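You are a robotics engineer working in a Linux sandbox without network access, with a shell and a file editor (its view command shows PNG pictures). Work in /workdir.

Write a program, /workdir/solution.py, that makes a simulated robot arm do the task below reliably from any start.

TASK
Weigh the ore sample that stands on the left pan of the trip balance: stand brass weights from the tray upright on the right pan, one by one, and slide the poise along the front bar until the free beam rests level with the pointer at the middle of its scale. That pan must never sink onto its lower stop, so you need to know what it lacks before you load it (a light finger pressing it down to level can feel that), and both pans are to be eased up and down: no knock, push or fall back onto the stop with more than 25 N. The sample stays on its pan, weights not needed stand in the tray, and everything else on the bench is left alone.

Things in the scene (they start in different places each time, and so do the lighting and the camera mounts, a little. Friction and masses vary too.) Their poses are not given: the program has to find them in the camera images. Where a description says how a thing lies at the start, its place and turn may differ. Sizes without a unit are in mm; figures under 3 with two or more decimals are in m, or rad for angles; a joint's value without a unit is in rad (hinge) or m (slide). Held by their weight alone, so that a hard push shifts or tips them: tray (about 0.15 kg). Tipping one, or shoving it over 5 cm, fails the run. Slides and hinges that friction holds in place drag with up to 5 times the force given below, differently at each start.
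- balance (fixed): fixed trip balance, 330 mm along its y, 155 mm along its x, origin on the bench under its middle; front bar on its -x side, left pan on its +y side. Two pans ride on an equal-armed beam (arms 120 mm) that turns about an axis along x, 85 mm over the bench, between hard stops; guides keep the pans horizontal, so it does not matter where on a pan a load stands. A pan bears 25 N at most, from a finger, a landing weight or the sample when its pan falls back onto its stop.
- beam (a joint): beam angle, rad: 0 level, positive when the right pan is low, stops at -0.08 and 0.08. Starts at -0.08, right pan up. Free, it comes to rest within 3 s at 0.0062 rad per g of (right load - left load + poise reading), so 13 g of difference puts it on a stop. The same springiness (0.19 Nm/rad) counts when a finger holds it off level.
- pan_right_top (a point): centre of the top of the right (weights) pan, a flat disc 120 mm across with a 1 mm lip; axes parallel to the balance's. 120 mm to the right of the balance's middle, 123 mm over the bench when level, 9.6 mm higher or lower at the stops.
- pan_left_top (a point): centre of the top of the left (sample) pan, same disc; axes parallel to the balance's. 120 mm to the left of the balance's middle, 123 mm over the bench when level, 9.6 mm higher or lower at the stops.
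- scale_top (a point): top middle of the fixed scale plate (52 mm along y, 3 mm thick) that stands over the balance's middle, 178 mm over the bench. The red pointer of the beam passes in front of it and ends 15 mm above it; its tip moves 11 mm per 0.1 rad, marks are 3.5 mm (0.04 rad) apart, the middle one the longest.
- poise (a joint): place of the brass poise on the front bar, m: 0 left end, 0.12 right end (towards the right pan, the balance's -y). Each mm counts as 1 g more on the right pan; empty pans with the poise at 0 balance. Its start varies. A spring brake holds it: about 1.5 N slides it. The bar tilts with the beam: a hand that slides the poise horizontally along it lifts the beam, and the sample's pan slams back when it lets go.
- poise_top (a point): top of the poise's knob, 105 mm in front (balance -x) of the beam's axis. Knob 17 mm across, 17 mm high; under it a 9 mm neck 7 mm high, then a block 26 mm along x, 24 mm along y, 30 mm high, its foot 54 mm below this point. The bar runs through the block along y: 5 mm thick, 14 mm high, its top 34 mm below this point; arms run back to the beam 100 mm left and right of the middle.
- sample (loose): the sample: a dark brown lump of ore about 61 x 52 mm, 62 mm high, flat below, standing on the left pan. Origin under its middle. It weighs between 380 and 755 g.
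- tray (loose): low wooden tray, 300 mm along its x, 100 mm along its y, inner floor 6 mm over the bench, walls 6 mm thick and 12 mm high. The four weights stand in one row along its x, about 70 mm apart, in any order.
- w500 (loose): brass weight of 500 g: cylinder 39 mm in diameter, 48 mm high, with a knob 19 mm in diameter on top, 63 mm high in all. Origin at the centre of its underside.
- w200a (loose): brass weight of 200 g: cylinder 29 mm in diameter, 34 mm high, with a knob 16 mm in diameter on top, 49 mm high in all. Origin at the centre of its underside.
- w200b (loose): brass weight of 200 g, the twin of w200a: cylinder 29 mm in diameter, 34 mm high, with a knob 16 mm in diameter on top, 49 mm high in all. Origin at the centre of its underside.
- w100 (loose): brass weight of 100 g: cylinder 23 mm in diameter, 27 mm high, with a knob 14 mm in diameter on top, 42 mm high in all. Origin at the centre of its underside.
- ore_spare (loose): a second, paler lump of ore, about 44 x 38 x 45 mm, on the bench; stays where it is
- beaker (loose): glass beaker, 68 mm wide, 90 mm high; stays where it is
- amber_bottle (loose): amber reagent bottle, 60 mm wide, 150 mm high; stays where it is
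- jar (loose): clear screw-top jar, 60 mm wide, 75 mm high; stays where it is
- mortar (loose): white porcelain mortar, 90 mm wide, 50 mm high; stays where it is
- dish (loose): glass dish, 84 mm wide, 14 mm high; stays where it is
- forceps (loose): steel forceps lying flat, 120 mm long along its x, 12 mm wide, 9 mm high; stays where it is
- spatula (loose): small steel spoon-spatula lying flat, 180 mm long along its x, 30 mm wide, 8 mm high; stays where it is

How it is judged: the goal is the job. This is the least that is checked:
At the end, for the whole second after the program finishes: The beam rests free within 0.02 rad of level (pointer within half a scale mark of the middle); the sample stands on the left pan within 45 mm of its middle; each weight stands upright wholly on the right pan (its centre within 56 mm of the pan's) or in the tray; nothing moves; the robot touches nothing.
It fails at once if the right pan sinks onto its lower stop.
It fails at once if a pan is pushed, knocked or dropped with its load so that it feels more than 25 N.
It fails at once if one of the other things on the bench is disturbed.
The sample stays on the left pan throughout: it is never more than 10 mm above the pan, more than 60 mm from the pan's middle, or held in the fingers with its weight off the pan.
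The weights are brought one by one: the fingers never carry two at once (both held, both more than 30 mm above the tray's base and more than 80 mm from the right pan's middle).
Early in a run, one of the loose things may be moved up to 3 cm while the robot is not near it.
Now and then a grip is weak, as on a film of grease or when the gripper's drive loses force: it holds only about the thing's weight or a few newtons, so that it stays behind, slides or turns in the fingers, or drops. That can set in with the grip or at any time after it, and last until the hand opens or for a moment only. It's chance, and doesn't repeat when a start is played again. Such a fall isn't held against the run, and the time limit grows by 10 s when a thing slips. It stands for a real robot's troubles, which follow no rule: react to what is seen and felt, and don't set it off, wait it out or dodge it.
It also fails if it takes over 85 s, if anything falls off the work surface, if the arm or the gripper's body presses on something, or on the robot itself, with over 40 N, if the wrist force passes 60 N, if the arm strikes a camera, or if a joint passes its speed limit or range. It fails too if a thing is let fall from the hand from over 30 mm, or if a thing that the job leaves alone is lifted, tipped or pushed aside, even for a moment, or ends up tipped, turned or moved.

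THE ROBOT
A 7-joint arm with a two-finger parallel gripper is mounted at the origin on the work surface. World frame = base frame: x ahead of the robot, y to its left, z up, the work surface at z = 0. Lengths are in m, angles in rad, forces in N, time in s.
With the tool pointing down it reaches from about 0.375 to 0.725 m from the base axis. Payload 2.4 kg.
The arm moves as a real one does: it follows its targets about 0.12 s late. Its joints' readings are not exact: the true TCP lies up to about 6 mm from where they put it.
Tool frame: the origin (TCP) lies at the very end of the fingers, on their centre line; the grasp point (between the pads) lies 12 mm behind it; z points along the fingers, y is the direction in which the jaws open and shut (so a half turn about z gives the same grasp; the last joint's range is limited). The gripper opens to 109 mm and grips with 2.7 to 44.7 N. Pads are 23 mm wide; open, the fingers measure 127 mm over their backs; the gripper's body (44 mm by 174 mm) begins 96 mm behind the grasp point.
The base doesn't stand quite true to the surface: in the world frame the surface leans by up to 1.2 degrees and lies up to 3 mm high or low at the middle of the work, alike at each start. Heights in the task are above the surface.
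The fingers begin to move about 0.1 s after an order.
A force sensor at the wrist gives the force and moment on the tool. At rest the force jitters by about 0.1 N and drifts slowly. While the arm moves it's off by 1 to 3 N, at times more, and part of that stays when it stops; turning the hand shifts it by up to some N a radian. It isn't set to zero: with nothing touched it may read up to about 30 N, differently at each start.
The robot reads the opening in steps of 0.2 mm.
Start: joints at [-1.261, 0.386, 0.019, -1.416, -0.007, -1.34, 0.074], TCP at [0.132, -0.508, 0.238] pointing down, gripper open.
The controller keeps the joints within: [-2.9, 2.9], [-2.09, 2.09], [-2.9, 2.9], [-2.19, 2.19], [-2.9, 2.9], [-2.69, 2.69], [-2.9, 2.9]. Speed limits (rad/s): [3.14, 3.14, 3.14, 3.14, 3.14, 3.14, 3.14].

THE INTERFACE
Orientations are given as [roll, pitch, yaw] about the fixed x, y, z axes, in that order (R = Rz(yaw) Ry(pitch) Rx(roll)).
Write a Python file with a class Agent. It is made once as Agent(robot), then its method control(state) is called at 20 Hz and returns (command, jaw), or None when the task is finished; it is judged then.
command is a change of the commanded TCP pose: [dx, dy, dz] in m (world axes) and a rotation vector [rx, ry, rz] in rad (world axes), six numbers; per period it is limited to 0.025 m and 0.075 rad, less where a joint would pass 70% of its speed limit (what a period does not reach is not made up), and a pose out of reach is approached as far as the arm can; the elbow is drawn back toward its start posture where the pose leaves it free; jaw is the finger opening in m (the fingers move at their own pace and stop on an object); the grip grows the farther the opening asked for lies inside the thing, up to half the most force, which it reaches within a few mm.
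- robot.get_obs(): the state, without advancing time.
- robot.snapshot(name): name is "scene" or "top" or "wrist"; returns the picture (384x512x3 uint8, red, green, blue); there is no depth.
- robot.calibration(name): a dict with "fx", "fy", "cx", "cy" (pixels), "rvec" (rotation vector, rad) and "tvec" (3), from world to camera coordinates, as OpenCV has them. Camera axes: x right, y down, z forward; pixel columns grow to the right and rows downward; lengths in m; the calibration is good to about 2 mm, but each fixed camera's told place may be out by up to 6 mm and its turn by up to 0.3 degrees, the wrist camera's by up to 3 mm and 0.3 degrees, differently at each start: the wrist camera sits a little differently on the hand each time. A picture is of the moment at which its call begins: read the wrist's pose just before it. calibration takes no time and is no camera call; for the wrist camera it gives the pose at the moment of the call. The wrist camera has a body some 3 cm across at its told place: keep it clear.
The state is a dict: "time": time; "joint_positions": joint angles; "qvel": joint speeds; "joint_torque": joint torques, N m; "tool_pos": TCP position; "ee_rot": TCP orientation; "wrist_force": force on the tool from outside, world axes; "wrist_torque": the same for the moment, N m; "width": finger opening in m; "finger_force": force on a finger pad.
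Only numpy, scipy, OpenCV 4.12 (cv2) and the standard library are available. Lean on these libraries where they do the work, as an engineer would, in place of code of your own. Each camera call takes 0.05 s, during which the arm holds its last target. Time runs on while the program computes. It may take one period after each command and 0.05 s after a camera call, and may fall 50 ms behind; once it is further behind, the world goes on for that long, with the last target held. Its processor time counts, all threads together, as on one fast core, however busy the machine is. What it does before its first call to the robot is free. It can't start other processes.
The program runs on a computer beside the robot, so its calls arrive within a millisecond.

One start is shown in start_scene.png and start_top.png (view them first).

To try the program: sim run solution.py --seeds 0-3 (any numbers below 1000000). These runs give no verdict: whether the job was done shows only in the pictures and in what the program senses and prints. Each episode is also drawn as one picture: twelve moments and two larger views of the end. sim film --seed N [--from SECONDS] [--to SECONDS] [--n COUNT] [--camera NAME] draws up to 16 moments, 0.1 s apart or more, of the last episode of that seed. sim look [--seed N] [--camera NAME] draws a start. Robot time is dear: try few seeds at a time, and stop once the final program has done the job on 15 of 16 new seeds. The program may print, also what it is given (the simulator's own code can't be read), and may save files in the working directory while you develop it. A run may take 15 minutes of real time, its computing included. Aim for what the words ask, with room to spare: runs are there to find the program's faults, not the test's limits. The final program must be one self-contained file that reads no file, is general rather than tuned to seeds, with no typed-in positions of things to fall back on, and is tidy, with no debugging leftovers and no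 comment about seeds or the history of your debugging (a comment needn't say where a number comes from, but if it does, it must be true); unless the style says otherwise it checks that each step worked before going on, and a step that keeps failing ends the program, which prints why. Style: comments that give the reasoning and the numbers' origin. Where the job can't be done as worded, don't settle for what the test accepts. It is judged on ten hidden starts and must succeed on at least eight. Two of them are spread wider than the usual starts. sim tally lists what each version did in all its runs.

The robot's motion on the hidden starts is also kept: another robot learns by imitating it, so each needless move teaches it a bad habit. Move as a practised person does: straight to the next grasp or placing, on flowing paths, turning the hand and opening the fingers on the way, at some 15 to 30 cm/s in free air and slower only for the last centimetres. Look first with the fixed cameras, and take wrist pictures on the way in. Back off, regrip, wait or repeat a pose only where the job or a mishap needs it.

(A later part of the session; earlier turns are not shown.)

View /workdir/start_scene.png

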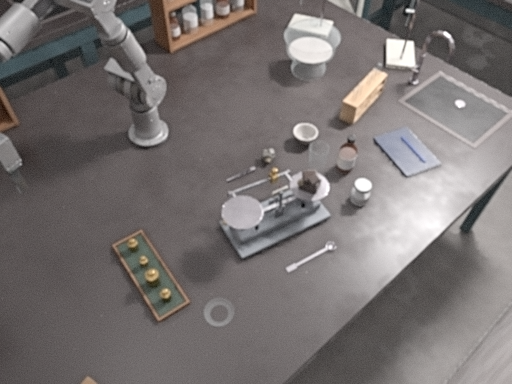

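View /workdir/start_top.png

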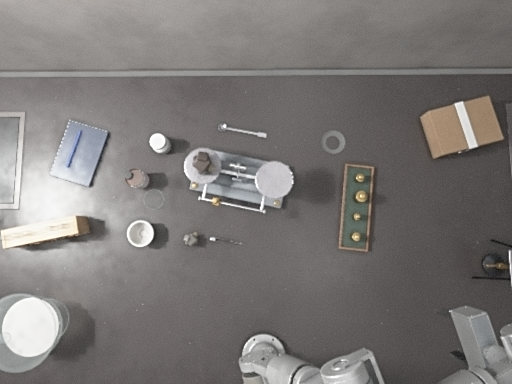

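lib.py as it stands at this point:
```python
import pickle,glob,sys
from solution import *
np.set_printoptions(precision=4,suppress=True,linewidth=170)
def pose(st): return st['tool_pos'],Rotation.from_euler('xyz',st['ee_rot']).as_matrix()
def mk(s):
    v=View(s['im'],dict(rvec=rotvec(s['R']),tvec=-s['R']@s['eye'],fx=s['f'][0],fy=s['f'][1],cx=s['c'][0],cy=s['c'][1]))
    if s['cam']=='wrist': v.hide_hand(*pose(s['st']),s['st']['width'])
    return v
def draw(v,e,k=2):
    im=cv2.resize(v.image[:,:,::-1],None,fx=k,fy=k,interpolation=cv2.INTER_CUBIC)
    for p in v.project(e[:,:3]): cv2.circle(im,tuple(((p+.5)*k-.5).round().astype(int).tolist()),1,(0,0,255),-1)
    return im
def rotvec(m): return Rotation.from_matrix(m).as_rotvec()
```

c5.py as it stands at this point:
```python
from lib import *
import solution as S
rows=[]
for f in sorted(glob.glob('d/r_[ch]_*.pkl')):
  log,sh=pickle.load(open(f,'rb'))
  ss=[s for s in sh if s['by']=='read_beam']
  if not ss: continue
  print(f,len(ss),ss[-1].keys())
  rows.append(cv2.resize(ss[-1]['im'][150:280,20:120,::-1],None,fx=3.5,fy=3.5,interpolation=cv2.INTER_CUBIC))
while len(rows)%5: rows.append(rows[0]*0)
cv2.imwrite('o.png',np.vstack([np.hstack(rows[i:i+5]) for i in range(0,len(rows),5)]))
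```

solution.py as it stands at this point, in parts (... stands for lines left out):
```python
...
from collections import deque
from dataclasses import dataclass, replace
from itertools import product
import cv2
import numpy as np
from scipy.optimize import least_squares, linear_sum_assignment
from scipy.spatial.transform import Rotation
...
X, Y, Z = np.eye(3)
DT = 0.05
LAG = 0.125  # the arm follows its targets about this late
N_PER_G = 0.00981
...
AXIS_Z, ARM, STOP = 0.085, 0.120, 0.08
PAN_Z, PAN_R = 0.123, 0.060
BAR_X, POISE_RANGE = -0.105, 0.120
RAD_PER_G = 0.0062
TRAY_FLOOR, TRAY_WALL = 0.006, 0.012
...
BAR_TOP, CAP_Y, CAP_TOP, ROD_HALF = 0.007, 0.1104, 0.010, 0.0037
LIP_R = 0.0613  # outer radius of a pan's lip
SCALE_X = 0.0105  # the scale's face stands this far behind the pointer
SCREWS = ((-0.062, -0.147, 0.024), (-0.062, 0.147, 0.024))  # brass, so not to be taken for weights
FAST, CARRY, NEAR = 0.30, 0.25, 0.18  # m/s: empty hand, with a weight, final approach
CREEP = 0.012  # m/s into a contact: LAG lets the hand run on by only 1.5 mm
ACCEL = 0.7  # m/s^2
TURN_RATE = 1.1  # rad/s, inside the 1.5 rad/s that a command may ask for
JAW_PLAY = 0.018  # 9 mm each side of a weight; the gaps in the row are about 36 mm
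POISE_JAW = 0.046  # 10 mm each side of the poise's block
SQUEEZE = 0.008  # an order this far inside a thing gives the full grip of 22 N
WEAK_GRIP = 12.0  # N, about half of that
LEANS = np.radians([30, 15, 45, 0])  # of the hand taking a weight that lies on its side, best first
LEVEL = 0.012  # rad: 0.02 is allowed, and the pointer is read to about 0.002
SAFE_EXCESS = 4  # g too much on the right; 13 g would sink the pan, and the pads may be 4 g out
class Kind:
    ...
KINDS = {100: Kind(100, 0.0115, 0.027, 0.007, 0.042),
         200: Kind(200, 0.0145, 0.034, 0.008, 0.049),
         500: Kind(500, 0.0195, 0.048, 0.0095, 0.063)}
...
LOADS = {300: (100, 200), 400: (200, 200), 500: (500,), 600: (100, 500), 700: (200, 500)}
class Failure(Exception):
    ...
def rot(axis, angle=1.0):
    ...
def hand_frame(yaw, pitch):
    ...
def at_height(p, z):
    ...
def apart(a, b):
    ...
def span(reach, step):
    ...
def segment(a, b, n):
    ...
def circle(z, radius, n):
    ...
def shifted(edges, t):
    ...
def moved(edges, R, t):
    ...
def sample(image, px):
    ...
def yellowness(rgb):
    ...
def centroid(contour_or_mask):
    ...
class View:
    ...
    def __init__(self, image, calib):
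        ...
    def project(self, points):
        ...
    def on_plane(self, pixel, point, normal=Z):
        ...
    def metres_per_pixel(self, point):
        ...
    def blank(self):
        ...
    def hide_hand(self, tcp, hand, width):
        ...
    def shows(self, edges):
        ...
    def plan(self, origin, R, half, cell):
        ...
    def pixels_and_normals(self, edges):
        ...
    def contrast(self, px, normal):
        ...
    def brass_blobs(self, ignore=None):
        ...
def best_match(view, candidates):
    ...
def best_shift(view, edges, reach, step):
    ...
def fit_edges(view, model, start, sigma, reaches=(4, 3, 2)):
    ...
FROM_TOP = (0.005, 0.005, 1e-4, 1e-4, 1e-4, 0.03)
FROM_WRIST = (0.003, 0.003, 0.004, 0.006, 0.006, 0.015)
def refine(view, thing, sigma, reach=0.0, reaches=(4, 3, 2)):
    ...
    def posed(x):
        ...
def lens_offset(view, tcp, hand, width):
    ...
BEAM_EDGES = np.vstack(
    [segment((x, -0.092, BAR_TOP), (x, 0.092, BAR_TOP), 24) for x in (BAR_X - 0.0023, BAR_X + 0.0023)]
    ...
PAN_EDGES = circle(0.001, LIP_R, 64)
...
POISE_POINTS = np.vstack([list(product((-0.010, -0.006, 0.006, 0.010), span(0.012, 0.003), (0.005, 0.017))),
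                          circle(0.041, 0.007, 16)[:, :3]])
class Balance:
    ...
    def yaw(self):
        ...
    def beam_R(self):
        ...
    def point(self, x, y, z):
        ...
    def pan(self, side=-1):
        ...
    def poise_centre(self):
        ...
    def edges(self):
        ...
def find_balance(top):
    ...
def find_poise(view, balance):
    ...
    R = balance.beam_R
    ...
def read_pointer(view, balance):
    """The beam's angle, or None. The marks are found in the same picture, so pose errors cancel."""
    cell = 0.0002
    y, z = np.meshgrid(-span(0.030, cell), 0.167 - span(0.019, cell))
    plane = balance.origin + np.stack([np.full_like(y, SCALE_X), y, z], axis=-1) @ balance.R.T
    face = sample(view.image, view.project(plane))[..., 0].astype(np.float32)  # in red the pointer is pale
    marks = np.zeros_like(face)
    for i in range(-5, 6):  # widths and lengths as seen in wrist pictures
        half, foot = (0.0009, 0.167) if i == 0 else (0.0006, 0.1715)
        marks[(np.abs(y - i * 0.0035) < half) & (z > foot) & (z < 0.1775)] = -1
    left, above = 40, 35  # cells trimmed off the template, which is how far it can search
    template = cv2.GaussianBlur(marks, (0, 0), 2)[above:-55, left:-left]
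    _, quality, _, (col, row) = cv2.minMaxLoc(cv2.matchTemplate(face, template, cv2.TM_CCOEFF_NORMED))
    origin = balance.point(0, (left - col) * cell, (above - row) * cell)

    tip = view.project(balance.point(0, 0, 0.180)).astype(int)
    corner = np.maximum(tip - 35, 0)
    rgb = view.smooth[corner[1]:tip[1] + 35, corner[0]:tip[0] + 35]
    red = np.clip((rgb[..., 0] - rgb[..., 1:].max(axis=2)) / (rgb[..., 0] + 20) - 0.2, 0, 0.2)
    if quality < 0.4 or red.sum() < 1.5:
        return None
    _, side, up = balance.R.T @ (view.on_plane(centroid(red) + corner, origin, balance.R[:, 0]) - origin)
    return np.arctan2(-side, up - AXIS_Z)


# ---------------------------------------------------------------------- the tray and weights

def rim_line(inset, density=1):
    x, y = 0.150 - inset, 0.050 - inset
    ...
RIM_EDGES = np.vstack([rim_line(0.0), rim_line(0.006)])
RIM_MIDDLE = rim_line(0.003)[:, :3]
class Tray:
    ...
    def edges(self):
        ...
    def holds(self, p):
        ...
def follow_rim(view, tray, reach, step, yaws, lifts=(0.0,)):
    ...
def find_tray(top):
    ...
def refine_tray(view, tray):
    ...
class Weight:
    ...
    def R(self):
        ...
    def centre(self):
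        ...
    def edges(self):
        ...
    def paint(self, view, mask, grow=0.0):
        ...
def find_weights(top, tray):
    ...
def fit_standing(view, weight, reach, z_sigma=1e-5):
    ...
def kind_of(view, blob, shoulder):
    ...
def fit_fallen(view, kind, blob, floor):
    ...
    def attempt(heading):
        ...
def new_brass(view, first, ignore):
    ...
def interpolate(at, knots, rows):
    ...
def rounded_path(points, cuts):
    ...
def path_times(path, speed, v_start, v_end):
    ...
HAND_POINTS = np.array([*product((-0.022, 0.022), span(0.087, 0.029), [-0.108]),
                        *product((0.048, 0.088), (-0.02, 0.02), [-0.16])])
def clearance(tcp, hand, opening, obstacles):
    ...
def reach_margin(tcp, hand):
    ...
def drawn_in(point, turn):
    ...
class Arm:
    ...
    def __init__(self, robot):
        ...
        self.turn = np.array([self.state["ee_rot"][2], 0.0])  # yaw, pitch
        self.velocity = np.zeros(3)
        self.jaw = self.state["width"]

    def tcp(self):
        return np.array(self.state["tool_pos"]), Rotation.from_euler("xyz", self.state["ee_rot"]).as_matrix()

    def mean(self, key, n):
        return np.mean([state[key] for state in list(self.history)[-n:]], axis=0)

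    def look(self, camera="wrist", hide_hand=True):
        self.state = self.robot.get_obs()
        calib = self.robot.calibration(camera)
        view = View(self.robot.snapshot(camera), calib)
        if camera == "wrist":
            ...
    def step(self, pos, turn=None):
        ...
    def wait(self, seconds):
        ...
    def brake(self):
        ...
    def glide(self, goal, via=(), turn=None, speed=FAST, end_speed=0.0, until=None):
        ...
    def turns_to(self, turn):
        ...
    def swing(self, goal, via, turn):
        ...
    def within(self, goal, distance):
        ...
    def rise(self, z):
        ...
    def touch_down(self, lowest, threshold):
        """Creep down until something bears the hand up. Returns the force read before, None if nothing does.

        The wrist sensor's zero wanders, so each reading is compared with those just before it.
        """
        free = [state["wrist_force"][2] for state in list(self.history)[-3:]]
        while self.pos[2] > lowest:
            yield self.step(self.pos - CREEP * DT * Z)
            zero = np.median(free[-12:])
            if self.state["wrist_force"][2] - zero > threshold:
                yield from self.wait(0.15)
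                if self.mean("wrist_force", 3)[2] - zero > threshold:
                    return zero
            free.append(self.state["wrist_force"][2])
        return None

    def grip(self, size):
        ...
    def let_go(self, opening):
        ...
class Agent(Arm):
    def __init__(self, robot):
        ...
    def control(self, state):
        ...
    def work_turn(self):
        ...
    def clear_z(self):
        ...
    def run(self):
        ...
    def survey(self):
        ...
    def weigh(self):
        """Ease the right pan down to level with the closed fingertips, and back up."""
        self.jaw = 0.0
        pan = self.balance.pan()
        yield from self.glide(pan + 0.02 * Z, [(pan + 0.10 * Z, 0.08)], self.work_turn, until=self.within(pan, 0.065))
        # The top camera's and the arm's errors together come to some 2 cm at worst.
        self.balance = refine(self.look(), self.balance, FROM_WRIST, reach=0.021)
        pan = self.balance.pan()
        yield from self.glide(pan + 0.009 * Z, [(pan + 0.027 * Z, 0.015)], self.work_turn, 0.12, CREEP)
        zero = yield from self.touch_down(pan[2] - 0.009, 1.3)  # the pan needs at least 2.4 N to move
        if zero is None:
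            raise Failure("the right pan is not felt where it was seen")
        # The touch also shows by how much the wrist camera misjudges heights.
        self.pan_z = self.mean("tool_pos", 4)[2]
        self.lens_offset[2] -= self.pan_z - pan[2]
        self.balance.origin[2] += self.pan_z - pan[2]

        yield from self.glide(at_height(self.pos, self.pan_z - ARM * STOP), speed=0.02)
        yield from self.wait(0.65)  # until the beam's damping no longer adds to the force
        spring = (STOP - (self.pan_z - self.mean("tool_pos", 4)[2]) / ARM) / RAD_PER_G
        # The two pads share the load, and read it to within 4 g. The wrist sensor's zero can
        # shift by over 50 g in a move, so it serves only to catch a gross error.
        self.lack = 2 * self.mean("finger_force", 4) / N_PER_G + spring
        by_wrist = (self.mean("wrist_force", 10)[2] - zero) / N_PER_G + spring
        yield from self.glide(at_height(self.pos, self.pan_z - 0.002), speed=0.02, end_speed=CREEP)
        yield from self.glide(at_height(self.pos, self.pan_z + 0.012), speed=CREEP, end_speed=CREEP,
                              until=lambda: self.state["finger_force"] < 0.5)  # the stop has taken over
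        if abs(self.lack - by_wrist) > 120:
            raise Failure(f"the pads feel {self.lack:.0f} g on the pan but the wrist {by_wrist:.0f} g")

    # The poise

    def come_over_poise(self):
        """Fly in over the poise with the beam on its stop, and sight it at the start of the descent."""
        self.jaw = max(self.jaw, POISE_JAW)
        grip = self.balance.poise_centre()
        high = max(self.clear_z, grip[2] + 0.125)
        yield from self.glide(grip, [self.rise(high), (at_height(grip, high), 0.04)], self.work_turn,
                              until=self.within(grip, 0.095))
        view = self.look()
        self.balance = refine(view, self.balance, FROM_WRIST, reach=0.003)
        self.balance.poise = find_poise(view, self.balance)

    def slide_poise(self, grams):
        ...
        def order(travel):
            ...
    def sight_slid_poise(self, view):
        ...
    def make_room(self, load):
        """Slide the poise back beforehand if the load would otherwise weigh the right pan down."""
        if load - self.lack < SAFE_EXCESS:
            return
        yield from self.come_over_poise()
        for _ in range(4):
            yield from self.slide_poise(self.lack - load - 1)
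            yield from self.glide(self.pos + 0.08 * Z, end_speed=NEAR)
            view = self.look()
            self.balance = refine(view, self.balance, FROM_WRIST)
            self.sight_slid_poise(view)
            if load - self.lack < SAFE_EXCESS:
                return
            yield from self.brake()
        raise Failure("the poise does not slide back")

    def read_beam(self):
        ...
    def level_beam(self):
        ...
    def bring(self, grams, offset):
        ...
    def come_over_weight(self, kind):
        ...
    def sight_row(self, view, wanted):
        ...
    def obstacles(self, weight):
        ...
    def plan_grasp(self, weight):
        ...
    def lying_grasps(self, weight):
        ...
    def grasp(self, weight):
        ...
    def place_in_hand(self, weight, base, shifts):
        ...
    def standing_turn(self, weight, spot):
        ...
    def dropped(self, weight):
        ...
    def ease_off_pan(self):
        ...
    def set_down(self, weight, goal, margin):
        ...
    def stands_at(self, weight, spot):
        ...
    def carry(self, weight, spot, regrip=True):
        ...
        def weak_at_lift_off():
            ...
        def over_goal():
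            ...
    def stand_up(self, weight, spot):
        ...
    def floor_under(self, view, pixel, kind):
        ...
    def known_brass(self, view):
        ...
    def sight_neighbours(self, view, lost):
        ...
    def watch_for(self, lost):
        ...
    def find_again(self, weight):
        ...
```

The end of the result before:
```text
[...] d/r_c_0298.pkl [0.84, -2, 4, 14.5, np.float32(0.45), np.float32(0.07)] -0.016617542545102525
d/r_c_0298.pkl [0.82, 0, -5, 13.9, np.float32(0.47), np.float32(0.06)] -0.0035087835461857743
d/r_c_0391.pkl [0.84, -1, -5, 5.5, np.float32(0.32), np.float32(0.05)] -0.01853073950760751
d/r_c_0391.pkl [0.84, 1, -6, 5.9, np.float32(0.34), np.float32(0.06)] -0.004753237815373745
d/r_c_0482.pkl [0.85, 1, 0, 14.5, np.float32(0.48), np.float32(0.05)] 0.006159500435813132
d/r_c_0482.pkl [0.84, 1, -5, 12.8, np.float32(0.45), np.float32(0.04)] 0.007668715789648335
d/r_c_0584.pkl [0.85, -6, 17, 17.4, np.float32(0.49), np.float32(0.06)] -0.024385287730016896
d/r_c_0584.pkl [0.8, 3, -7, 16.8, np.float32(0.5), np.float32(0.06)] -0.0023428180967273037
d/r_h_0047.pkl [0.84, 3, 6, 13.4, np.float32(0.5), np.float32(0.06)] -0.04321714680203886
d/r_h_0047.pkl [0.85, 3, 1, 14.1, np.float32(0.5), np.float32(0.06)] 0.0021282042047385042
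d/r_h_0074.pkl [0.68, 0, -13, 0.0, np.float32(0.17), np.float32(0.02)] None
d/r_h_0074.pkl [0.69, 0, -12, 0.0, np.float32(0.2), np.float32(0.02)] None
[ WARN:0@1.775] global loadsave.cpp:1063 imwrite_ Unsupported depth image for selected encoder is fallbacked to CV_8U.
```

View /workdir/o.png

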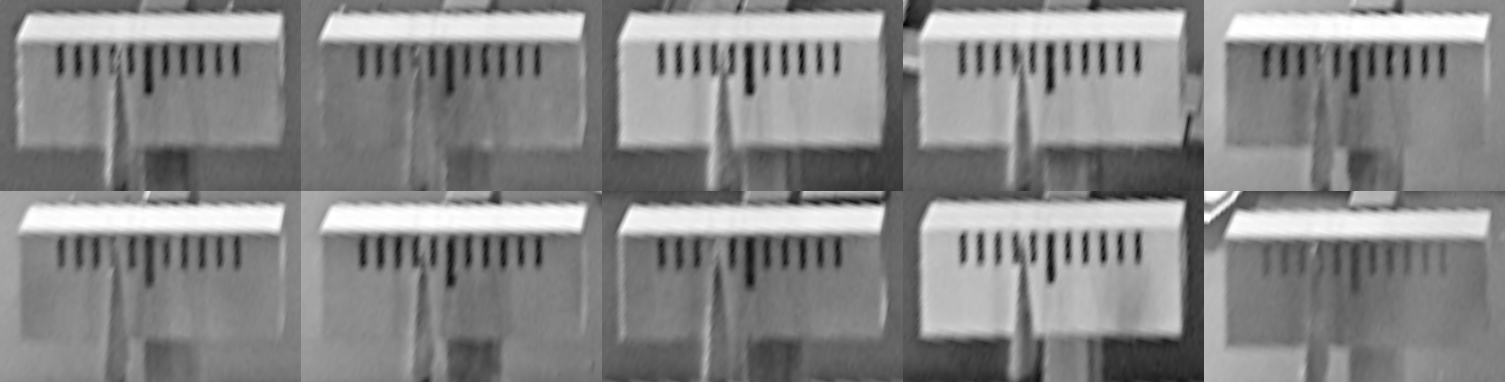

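```bash
cd /workdir && cp solution.py v4.py && python3 - <<'E'
s=open('solution.py').read()
def r(a,b):
    global s
    assert s.count(a)==1,a
    s=s.replace(a,b)
r('''    tip = view.project(balance.point(0, 0, 0.180)).astype(int)
    corner = np.maximum(tip - 35, 0)
    rgb = view.smooth[corner[1]:tip[1] + 35, corner[0]:tip[0] + 35]
    red = np.clip((rgb[..., 0] - rgb[..., 1:].max(axis=2)) / (rgb[..., 0] + 20) - 0.2, 0, 0.2)
    if quality < 0.4 or red.sum() < 1.5:
        return None
    _, side, up = balance.R.T @ (view.on_plane(centroid(red) + corner, origin, balance.R[:, 0]) - origin)
    return np.arctan2(-side, up - AXIS_Z)
''','''    # The red tip, in the plane it swings in. Shade and glare change its redness severalfold, so
    # it is taken as what stands out by half as much as the reddest spot.
    y, z = np.meshgrid(span(0.015, cell), 0.178 + span(0.018, cell))
    rgb = sample(view.smooth, view.project(origin + np.stack([0 * y, y, z], axis=-1) @ balance.R.T))
    red = rgb[..., 0] - rgb[..., 1:].max(axis=2)
    red -= np.median(red)
    if quality < 0.4 or red.max() < 8:  # the marks match 0.7 to 0.9, and the tip stands out by 20 or more
        return None
    return np.average(np.arctan2(-y, z - AXIS_Z), weights=np.clip(red / red.max() - 0.5, 0, 0.25))
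''')
r('''    def mean(self, key, n):
        return np.mean([state[key] for state in list(self.history)[-n:]], axis=0)
''','''    def last(self, key, n):
        return np.array([state[key] for state in list(self.history)[-n:]])

    def mean(self, key, n):
        return self.last(key, n).mean(axis=0)
''')
r('''free = [state["wrist_force"][2] for state in list(self.history)[-3:]]''','''free = list(self.last("wrist_force", 3)[:, 2])''')
r('''        # The two pads share the load, and read it to within 4 g. The wrist sensor's zero can
        # shift by over 50 g in a move, so it serves only to catch a gross error.
        self.lack = 2 * self.mean("finger_force", 4) / N_PER_G + spring''','''        # The two pads share the load, and read it to within 4 g; the median passes over the dips
        # when the fingertips skid. The wrist sensor's zero can shift by over 50 g in a move, so it
        # serves only to catch a gross error.
        self.lack = 2 * np.median(self.last("finger_force", 9)) / N_PER_G + spring''')
open('solution.py','w').write(s)
E
cat > c8.py <<'E'
from lib import *
import v4, solution as S
for f in sorted(glob.glob('d/r_[ch]_*.pkl')):
  log,sh=pickle.load(open(f,'rb'))
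  ss=[s for s in sh if s['by']=='read_beam'][-4:]
  new=np.array([read_pointer(mk(s),Balance(**s['bal'])) for s in ss],float); old=np.array([v4.read_pointer(mk(s),Balance(**s['bal'])) for s in ss],float)
  s=ss[-1]; v=mk(s); b=Balance(**s['bal'])
  y, z = np.meshgrid(span(0.015, .0002), 0.178 + span(0.018, .0002))
  rgb = sample(v.smooth, v.project(b.origin + np.stack([0 * y, y, z], axis=-1) @ b.R.T)); red = rgb[..., 0] - rgb[..., 1:].max(axis=2); red-=np.median(red)
  # harsher glare
  im=np.clip(s['im']*.5+110+np.random.normal(0,2,s['im'].shape),0,255).astype(np.uint8); g=read_pointer(mk(dict(s,im=im)),b)
  print(f,new,(new-old).mean().round(4),round(float(red.max())),z[red>.5*red.max()].min().round(3),z[red>.5*red.max()].max().round(3),g and round(g,4))
E
python3 c8.py
```

```text
d/r_c_0013.pkl [-0.0057 -0.0041 -0.0034 -0.0054] -0.0031 62 0.168 0.189 -0.0056
d/r_c_0182.pkl [-0.0043 -0.0037 -0.003  -0.0013] -0.0008 55 0.168 0.189 -0.0009
d/r_c_0208.pkl [-0.0012  0.0006 -0.0017 -0.0006] -0.0027 79 0.168 0.19 -0.0005
d/r_c_0248.pkl [-0.0006  0.002  -0.0002  0.0017] -0.0031 66 0.169 0.189 0.0018
d/r_c_0298.pkl [-0.0037 -0.0044 -0.0019 -0.0037] -0.0002 57 0.168 0.189 -0.0037
d/r_c_0391.pkl [-0.0064 -0.0055 -0.0054 -0.0051] -0.0004 39 0.169 0.188 -0.0052
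d/r_c_0482.pkl [0.0055 0.0056 0.0053 0.0064] -0.001 61 0.169 0.185 0.0061
d/r_c_0584.pkl [-0.0063 -0.0047 -0.007  -0.0052] -0.003 59 0.168 0.192 -0.0052
d/r_h_0047.pkl [-0.002  -0.0013 -0.0021 -0.0004] -0.0027 63 0.169 0.188 -0.0003
d/r_h_0074.pkl [-0.0166 -0.0165 -0.0165 -0.0167] nan 29 0.169 0.192 -0.0169
```

```bash
cd /workdir && cat > c9.py <<'E'
from lib import *
import v4, solution as S, inspect
src=inspect.getsource(S.read_pointer)
def var(a,b,c=None,d=None):
    t=src.replace(a,b); 
    if c: t=t.replace(c,d)
    ns=dict(vars(S)); exec(t,ns); return ns['read_pointer']
A="red = rgb[..., 0] - rgb[..., 1:].max(axis=2)"
fs=[v4.read_pointer,S.read_pointer,var(A,"red = 100*(1 - rgb[..., 1:].max(axis=2)/(rgb[..., 0]+1))"),var("0.5, 0, 0.25","0.35, 0, 0.15"),var(A,"red = 100*(1 - rgb[..., 1:].max(axis=2)/(rgb[..., 0]+1))","0.5, 0, 0.25","0.4, 0, 0.2")]
R=[]
for f in sorted(glob.glob('d/r_[cehg]_*.pkl')):
  log,sh=pickle.load(open(f,'rb'))
  for s in sh:
    if s['by'] in('come_over_poise','make_room'):
      r=np.array([g(mk(s),Balance(**s['bal'])) for g in fs],float)+.08; print(f,s['by'],r); R.append(r)
print(np.nanmedian(R,0),np.nanstd(R,0))
for f in sorted(glob.glob('d/r_[ch]_*.pkl')):
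  log,sh=pickle.load(open(f,'rb'))
  ss=[s for s in sh if s['by']=='read_beam'][-4:]
  r=np.array([[g(mk(s),Balance(**s['bal'])) for g in fs] for s in ss],float); print(f,r.mean(0),np.ptp(r,axis=0))
E
python3 c9.py
```

```text
d/r_c_0013.pkl come_over_poise [-0.0023 -0.0049 -0.0022 -0.0043 -0.0025]
d/r_c_0182.pkl come_over_poise [-0.0012 -0.0019 -0.0012 -0.002  -0.0013]
d/r_c_0208.pkl come_over_poise [-0.0001 -0.0035  0.0002 -0.003  -0.0001]
d/r_c_0208.pkl make_room [-0.0008 -0.0049  0.0935 -0.0044  0.0877]
d/r_c_0248.pkl come_over_poise [ 0.001  -0.0002  0.001  -0.0001  0.0009]
d/r_c_0248.pkl make_room [nan nan nan nan nan]
d/r_c_0298.pkl come_over_poise [0.0008 0.0005 0.0005 0.0001 0.0008]
d/r_c_0391.pkl come_over_poise [-0.0329 -0.032  -0.0324 -0.0319 -0.0316]
d/r_c_0391.pkl make_room [nan nan nan nan nan]
d/r_c_0482.pkl come_over_poise [0.0031 0.0025 0.0029 0.0022 0.0032]
d/r_c_0482.pkl make_room [nan nan nan nan nan]
d/r_c_0584.pkl come_over_poise [ 0.001  -0.0015  0.0012 -0.0012  0.0011]
d/r_e_0013.pkl come_over_poise [-0.0024 -0.005  -0.0024 -0.0043 -0.0026]
d/r_e_0182.pkl come_over_poise [-0.0011 -0.0018 -0.0011 -0.0019 -0.0013]
d/r_e_0248.pkl come_over_poise [-0.0009 -0.0044 -0.0006 -0.0032 -0.0011]
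d/r_e_0248.pkl make_room [nan nan nan nan nan]
d/r_e_0298.pkl come_over_poise [0.0009 0.0008 0.0006 0.0006 0.0008]
d/r_e_0391.pkl come_over_poise [-0.034  -0.033  -0.0333 -0.0326 -0.0325]
d/r_e_0391.pkl make_room [nan nan nan nan nan]
d/r_e_0584.pkl come_over_poise [ 0.0014 -0.0011  0.0015 -0.0005  0.0015]
d/r_g_0248.pkl come_over_poise [-0.0009 -0.0044 -0.0006 -0.0032 -0.0011]
d/r_g_0248.pkl make_room [nan nan nan nan nan]
d/r_h_0047.pkl come_over_poise [nan nan nan nan nan]
d/r_h_0047.pkl make_room [nan nan nan nan nan]
[-0.0009 -0.0027 -0.0002 -0.0025 -0.0006] [0.0111 0.0103 0.0261 0.0102 0.0247]
d/r_c_0013.pkl [-0.0015 -0.0047 -0.0005 -0.0043 -0.001 ] [0.0025 0.0023 0.0026 0.0023 0.0026]
d/r_c_0182.pkl [-0.0023 -0.0031 -0.0022 -0.0034 -0.0025] [0.0029 0.003  0.0029 0.003  0.003 ]
d/r_c_0208.pkl [ 0.002  -0.0007  0.0042 -0.0002  0.0024] [0.0019 0.0023 0.0017 0.0022 0.0017]
d/r_c_0248.pkl [0.0038 0.0007 0.0051 0.0012 0.0039] [0.0022 0.0026 0.0024 0.0025 0.0023]
d/r_c_0298.pkl [-0.0033 -0.0034 -0.0036 -0.0036 -0.0034] [0.0022 0.0025 0.0021 0.0025 0.0022]
d/r_c_0391.pkl [-0.0052 -0.0056 -0.0052 -0.0059 -0.0052] [0.0009 0.0012 0.0009 0.0011 0.001 ]
d/r_c_0482.pkl [0.0067 0.0057 0.0067 0.0059 0.0066] [0.0015 0.0011 0.0015 0.0014 0.0016]
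d/r_c_0584.pkl [-0.0028 -0.0058 -0.0022 -0.0056 -0.0026] [0.0021 0.0023 0.0019 0.002  0.0022]
d/r_h_0047.pkl [ 0.0012 -0.0015  0.0022 -0.0008 -0.0009] [0.0014 0.0017 0.0018 0.0016 0.0023]
d/r_h_0074.pkl [    nan -0.0166 -0.0162 -0.0165 -0.016 ] [   nan 0.0002 0.0002 0.0001 0.0001]
```

```bash
cd /workdir && python3 - <<'E'
s=open('solution.py').read()
a=s.index("    # The red tip, in the plane"); b=s.index("\n\n# ----",a)
s=s[:a]+'''    # The red tip, in the plane it swings in. A ratio makes its lit and shaded sides count alike;
    # glare pales it severalfold, so it is told from the rest by comparison with its reddest spot.
    y, z = np.meshgrid(span(0.015, cell), 0.178 + span(0.018, cell))
    rgb = sample(view.smooth, view.project(origin + np.stack([0 * y, y, z], axis=-1) @ balance.R.T))
    red = (rgb[..., 0] - rgb[..., 1:].max(axis=2)) / (rgb[..., 0] + 20)
    red -= np.median(red)
    if quality < 0.4 or red.max() < 0.05:  # the marks match 0.7 to 0.9, and the tip reaches 0.17 to 0.6
        return None
    return np.average(np.arctan2(-y, z - AXIS_Z), weights=np.clip(red / red.max() - 0.4, 0, 0.2))
'''+s[b:]
open('solution.py','w').write(s)
E
python3 c8.py; sed -n 346,378p solution.py; sim run solution.py --seeds 106
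```

```text
d/r_c_0013.pkl [-0.0029 -0.001  -0.0003 -0.0021] -0.0 62 0.168 0.189 -0.0041
d/r_c_0182.pkl [-0.004  -0.0028 -0.0026 -0.0011] -0.0003 55 0.168 0.189 -0.0015
d/r_c_0208.pkl [0.0011 0.0029 0.0014 0.0023] -0.0001 79 0.168 0.19 0.0009
d/r_c_0248.pkl [0.0023 0.0046 0.0024 0.004 ] -0.0005 66 0.169 0.189 0.0026
d/r_c_0298.pkl [-0.0037 -0.0042 -0.002  -0.0036] -0.0001 57 0.168 0.189 -0.0037
d/r_c_0391.pkl [-0.0057 -0.0052 -0.0053 -0.0047] -0.0 39 0.169 0.188 -0.0046
d/r_c_0482.pkl [0.006  0.0063 0.0062 0.0075] -0.0002 61 0.169 0.185 0.0076
d/r_c_0584.pkl [-0.0032 -0.0023 -0.0045 -0.0027] -0.0003 59 0.168 0.192 -0.0038
d/r_h_0047.pkl [-0.0014 -0.0004 -0.0014  0.0006] -0.0018 63 0.169 0.188 0.0004
d/r_h_0074.pkl [-0.0161 -0.0161 -0.016  -0.0162] nan 29 0.169 0.192 -0.0166


def read_pointer(view, balance):
    """The beam's angle, or None. The marks are found in the same picture, so pose errors cancel."""
    cell = 0.0002
    y, z = np.meshgrid(-span(0.030, cell), 0.167 - span(0.019, cell))
    plane = balance.origin + np.stack([np.full_like(y, SCALE_X), y, z], axis=-1) @ balance.R.T
    face = sample(view.image, view.project(plane))[..., 0].astype(np.float32)  # in red the pointer is pale
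    marks = np.zeros_like(face)
    for i in range(-5, 6):  # widths and lengths as seen in wrist pictures
        half, foot = (0.0009, 0.167) if i == 0 else (0.0006, 0.1715)
        marks[(np.abs(y - i * 0.0035) < half) & (z > foot) & (z < 0.1775)] = -1
    left, above = 40, 35  # cells trimmed off the template, which is how far it can search
    template = cv2.GaussianBlur(marks, (0, 0), 2)[above:-55, left:-left]
    _, quality, _, (col, row) = cv2.minMaxLoc(cv2.matchTemplate(face, template, cv2.TM_CCOEFF_NORMED))
    origin = balance.point(0, (left - col) * cell, (above - row) * cell)

    # The red tip, in the plane it swings in. A ratio makes its lit and shaded sides count alike;
    # glare pales it severalfold, so it is told from the rest by comparison with its reddest spot.
    y, z = np.meshgrid(span(0.015, cell), 0.178 + span(0.018, cell))
    rgb = sample(view.smooth, view.project(origin + np.stack([0 * y, y, z], axis=-1) @ balance.R.T))
    red = (rgb[..., 0] - rgb[..., 1:].max(axis=2)) / (rgb[..., 0] + 20)
    red -= np.median(red)
    if quality < 0.4 or red.max() < 0.05:  # the marks match 0.7 to 0.9, and the tip reaches 0.17 to 0.6
        return None
    return np.average(np.arctan2(-y, z - AXIS_Z), weights=np.clip(red / red.max() - 0.4, 0, 0.2))


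# ---------------------------------------------------------------------- the tray and weights

def rim_line(inset, density=1):
    x, y = 0.150 - inset, 0.050 - inset
    sides = [segment((-0.14, s * y, TRAY_WALL), (0.14, s * y, TRAY_WALL), 16 * density) for s in (-1, 1)]
seed 106: ran (25.5 s)
  peaks (forces smoothed over 0.04 s; joint_speed as a share of its limit): {'wrist_N': 8.42, 'joint_speed': 0.28}
  printed:
    The sample feels like 529 g; loading 500 g.
    The 500 g weight is not on the pan at 9.4 s; looking for it.
    The beam rests at +0.002 rad with 500 g and the poise at 26.2 g.
seed 106 drawn, picture: /workdir/pics/film_51_106.png
1 run
```

```bash
cd /workdir && md5sum solution.py && sim run solution.py --seeds 110-117 | grep -v drawn
```

```text
fb480e59c47edbea96671f16b8ca0cdd  solution.py
seed 110: ran (28.35 s)
  peaks (forces smoothed over 0.04 s; joint_speed as a share of its limit): {'wrist_N': 7.88, 'joint_speed': 0.27}
  printed:
    The sample feels like 463 g; loading 400 g.
    The beam rests at -0.007 rad with 400 g and the poise at 61.7 g.
seed 111: ran (28.98 s, 0.08 s of it while the program computed)
  peaks (forces smoothed over 0.04 s; joint_speed as a share of its limit): {'wrist_N': 7.41, 'joint_speed': 0.27}
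  printed:
    The sample feels like 714 g; loading 700 g.
    The beam rests at -0.009 rad with 700 g and the poise at 13.4 g.
seed 112: ran (24.31 s, 0.11 s of it while the program computed)
  peaks (forces smoothed over 0.04 s; joint_speed as a share of its limit): {'wrist_N': 6.45, 'joint_speed': 0.36}
  printed:
    The sample feels like 634 g; loading 600 g.
    The beam rests at -0.010 rad with 600 g and the poise at 33.4 g.
seed 113: ran (25.95 s)
  peaks (forces smoothed over 0.04 s; joint_speed as a share of its limit): {'wrist_N': 9.25, 'joint_speed': 0.26}
  printed:
    The sample feels like 654 g; loading 600 g.
    The beam rests at +0.010 rad with 600 g and the poise at 54.7 g.
seed 114: ran (36.81 s, 0.11 s of it while the program computed)
  peaks (forces smoothed over 0.04 s; joint_speed as a share of its limit): {'wrist_N': 8.76, 'joint_speed': 0.35}
  printed:
    The sample feels like 753 g; loading 700 g.
    The 200 g weight is not on the pan at 15.5 s; looking for it.
    The beam rests at +0.001 rad with 700 g and the poise at 55.4 g.
seed 115: ran (29.55 s)
  peaks (forces smoothed over 0.04 s; joint_speed as a share of its limit): {'wrist_N': 10.6, 'joint_speed': 0.35}
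  printed:
    The sample feels like 473 g; loading 400 g.
    The beam rests at +0.004 rad with 400 g and the poise at 74.3 g.
seed 116: ran (27.21 s, 0.06 s of it while the program computed)
  peaks (forces smoothed over 0.04 s; joint_speed as a share of its limit): {'wrist_N': 7.15, 'joint_speed': 0.31}
  printed:
    The sample feels like 754 g; loading 700 g.
    The beam rests at -0.010 rad with 700 g and the poise at 54.6 g.
seed 117: ran (21.64 s, 0.09 s of it while the program computed)
  peaks (forces smoothed over 0.04 s; joint_speed as a share of its limit): {'wrist_N': 7.16, 'joint_speed': 0.31}
  printed:
    The sample feels like 534 g; loading 500 g.
    The beam rests at -0.008 rad with 500 g and the poise at 32.8 g.
8 run
```

```bash
cd /workdir && sim run solution.py --seeds 118-125
```

```text
seed 118: ran (26.75 s)
  peaks (forces smoothed over 0.04 s; joint_speed as a share of its limit): {'wrist_N': 5.3, 'joint_speed': 0.31}
  printed:
    The sample feels like 497 g; loading 400 g.
    The beam rests at +0.005 rad with 400 g and the poise at 97.3 g.
seed 119: ran (27.75 s, 0.15 s of it while the program computed)
  peaks (forces smoothed over 0.04 s; joint_speed as a share of its limit): {'wrist_N': 11.77, 'joint_speed': 0.3}
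  printed:
    The sample feels like 430 g; loading 400 g.
    The beam rests at +0.001 rad with 400 g and the poise at 31.3 g.
seed 120: ran (29.3 s, 0.1 s of it while the program computed)
  peaks (forces smoothed over 0.04 s; joint_speed as a share of its limit): {'wrist_N': 7.1, 'joint_speed': 0.29}
  printed:
    The sample feels like 423 g; loading 400 g.
    The beam rests at -0.001 rad with 400 g and the poise at 23.7 g.
seed 121: ran (28.05 s)
  peaks (forces smoothed over 0.04 s; joint_speed as a share of its limit): {'wrist_N': 7.2, 'joint_speed': 0.28}
  printed:
    The sample feels like 618 g; loading 600 g.
    The beam rests at -0.001 rad with 600 g and the poise at 18.8 g.
seed 122: ran (28.6 s)
  peaks (forces smoothed over 0.04 s; joint_speed as a share of its limit): {'wrist_N': 11.0, 'joint_speed': 0.3}
  printed:
    The sample feels like 704 g; loading 600 g.
    The beam rests at +0.006 rad with 600 g and the poise at 102.4 g.
seed 123: ran (26.45 s)
  peaks (forces smoothed over 0.04 s; joint_speed as a share of its limit): {'wrist_N': 7.06, 'joint_speed': 0.3}
  printed:
    The sample feels like 726 g; loading 700 g.
    The beam rests at -0.001 rad with 700 g and the poise at 26.1 g.
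seed 124: ran (27.52 s, 0.17 s of it while the program computed)
  peaks (forces smoothed over 0.04 s; joint_speed as a share of its limit): {'wrist_N': 7.59, 'joint_speed': 0.26}
  printed:
    The sample feels like 450 g; loading 400 g.
    The beam rests at +0.003 rad with 400 g and the poise at 49.7 g.
seed 125: ran (30.65 s, 0.05 s of it while the program computed)
  peaks (forces smoothed over 0.04 s; joint_speed as a share of its limit): {'wrist_N': 7.41, 'joint_speed': 0.31}
  printed:
    The sample feels like 722 g; loading 700 g.
    The beam rests at +0.007 rad with 700 g and the poise at 22.9 g.
seed 118 drawn, picture: /workdir/pics/film_67_118.png
seed 119 drawn, picture: /workdir/pics/film_67_119.png
seed 120 drawn, picture: /workdir/pics/film_67_120.png
seed 121 drawn, picture: /workdir/pics/film_67_121.png
seed 122 drawn, picture: /workdir/pics/film_67_122.png
seed 123 drawn, picture: /workdir/pics/film_67_123.png
seed 124 drawn, picture: /workdir/pics/film_67_124.png
seed 125 drawn, picture: /workdir/pics/film_67_125.png
8 run
```

```bash
cd /workdir && python3 - <<'E'
import cv2,glob,numpy as np
t=[]
for s in range(110,126):
    im=cv2.imread(sorted(glob.glob(f'pics/film_*_{s}.png'))[-1])
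    a=np.hstack([im[675:1075,0:340],cv2.resize(im[790:1040,760:1090],(528,400))]); a=cv2.resize(a,None,fx=.56,fy=.56,interpolation=cv2.INTER_AREA)
    cv2.putText(a,str(s),(200,18),0,.6,(0,255,255),2); t.append(a)
cv2.imwrite('o.png',np.vstack([np.hstack(t[i:i+4]) for i in range(0,16,4)]))
E
sim tally | tail -6; md5sum solution.py; awk 'length>120' solution.py | wc -l; grep -n -i -E 'seed|debug|open\(|pickle' solution.py
```

View /workdir/o.png

```bash
cd /workdir && sim film --seed 114 --from 14 --to 20 --n 12
```

```text
version 7, dev_run.py: 6 runs, on seeds 8-13; peak wrist force 10 N, highest fall 0 mm, largest shift of a thing to be left alone 0 mm
version 8, dev_run.py: 6 runs, on seeds 8-13; peak wrist force 12 N, highest fall 100 mm, largest shift of a thing to be left alone 0 mm
version 9, dev_run.py: 1 runs, on seeds 10; peak wrist force 6 N, highest fall 86 mm, largest shift of a thing to be left alone 0 mm
version 10, solution.py: 10 runs, on seeds 100-109; peak wrist force 13 N, highest fall 0 mm, largest shift of a thing to be left alone 0 mm
version 11, dev_run.py: 2 runs, on seeds 106-107; peak wrist force 8 N, highest fall 0 mm, largest shift of a thing to be left alone 0 mm
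version 12, solution.py as it stands: 17 runs, on seeds 106,110-125; peak wrist force 12 N, highest fall 0 mm, largest shift of a thing to be left alone 0 mm
fb480e59c47edbea96671f16b8ca0cdd  solution.py
0
```

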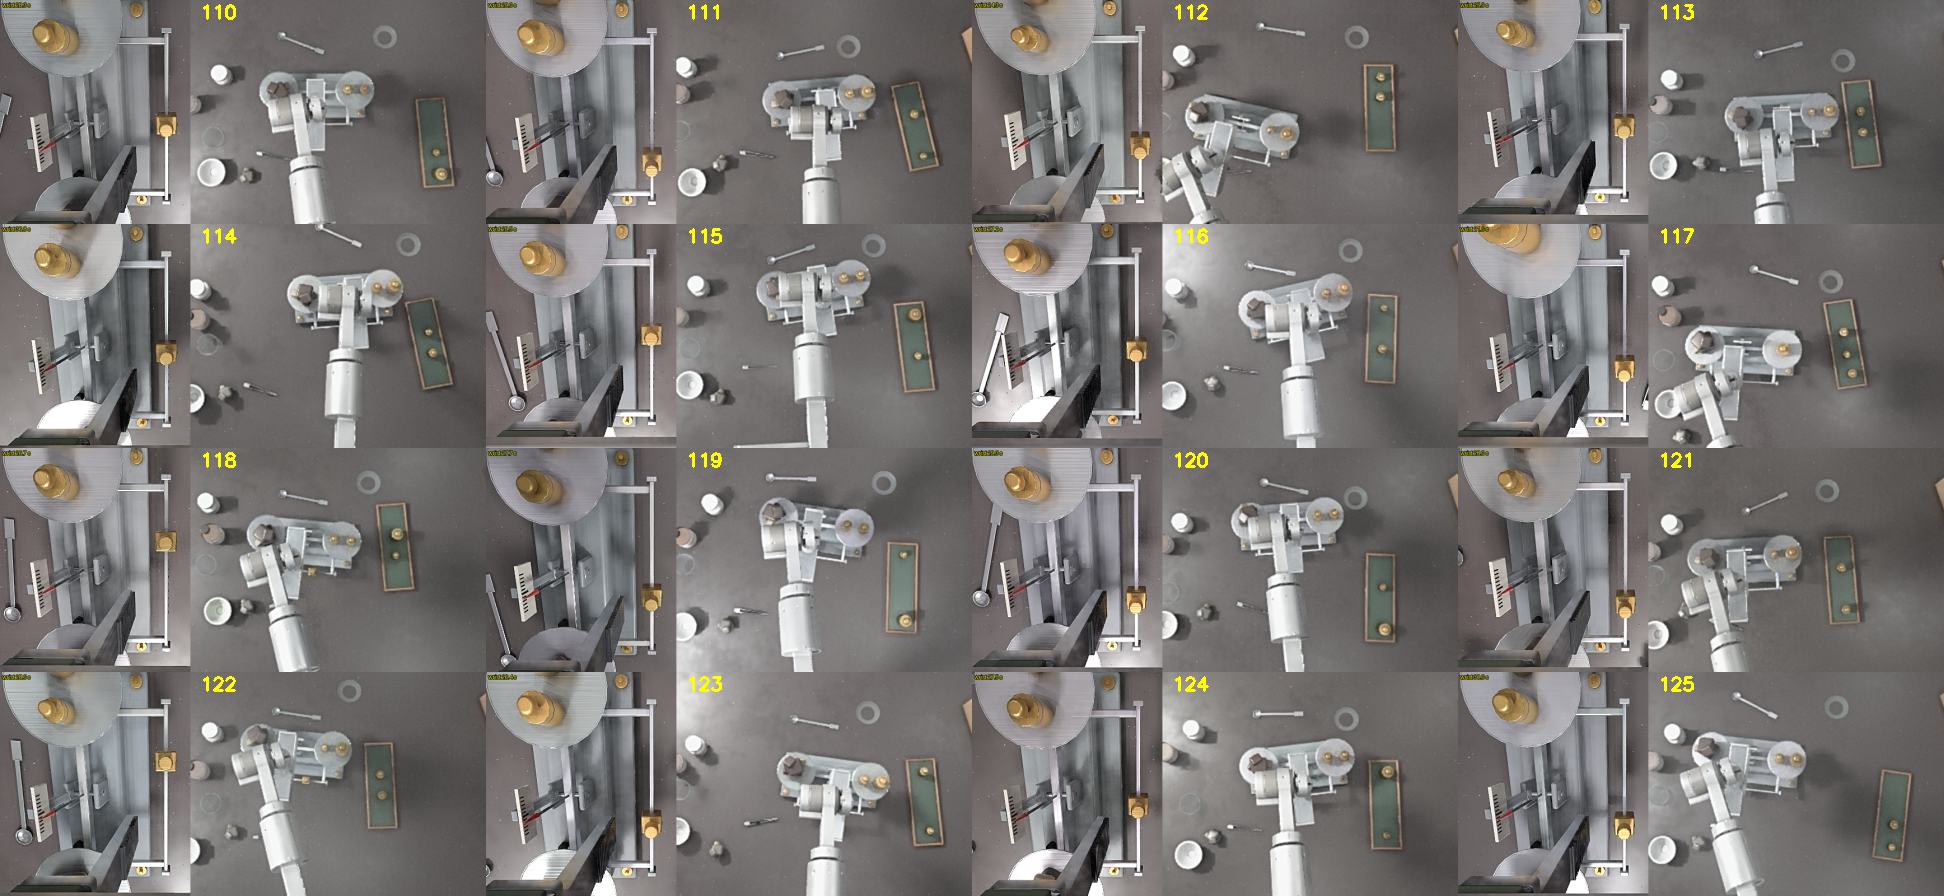

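```text
picture: /workdir/pics/part_2_114.png
```

View /workdir/pics/part_2_114.png

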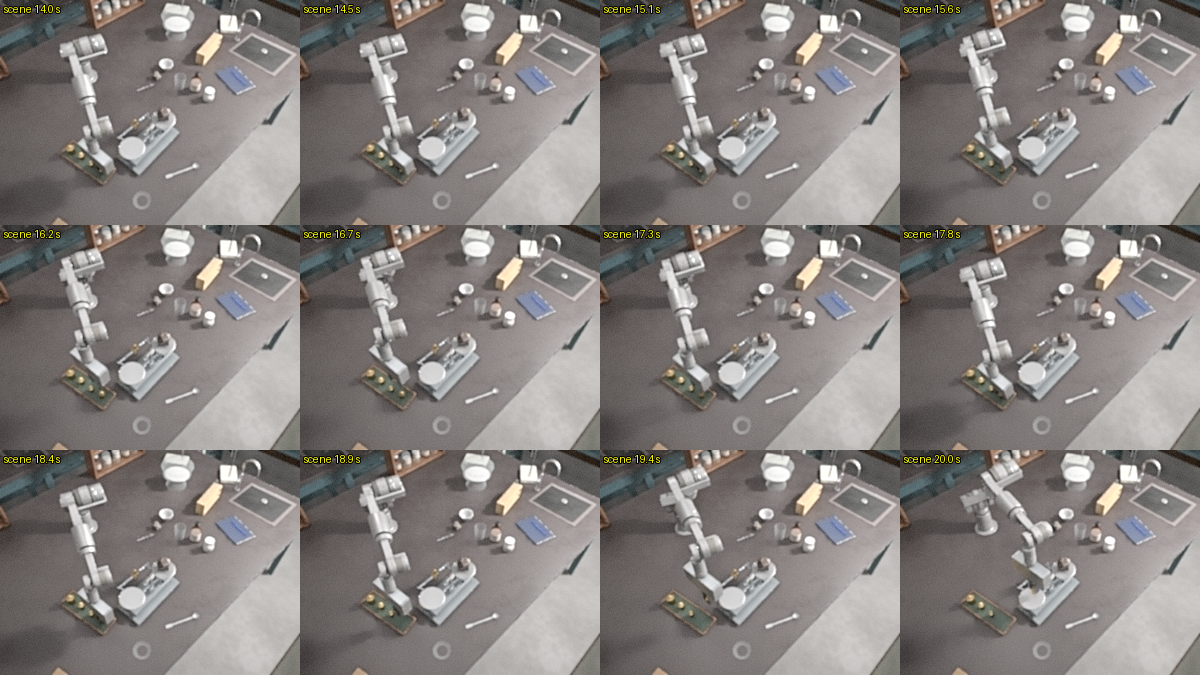

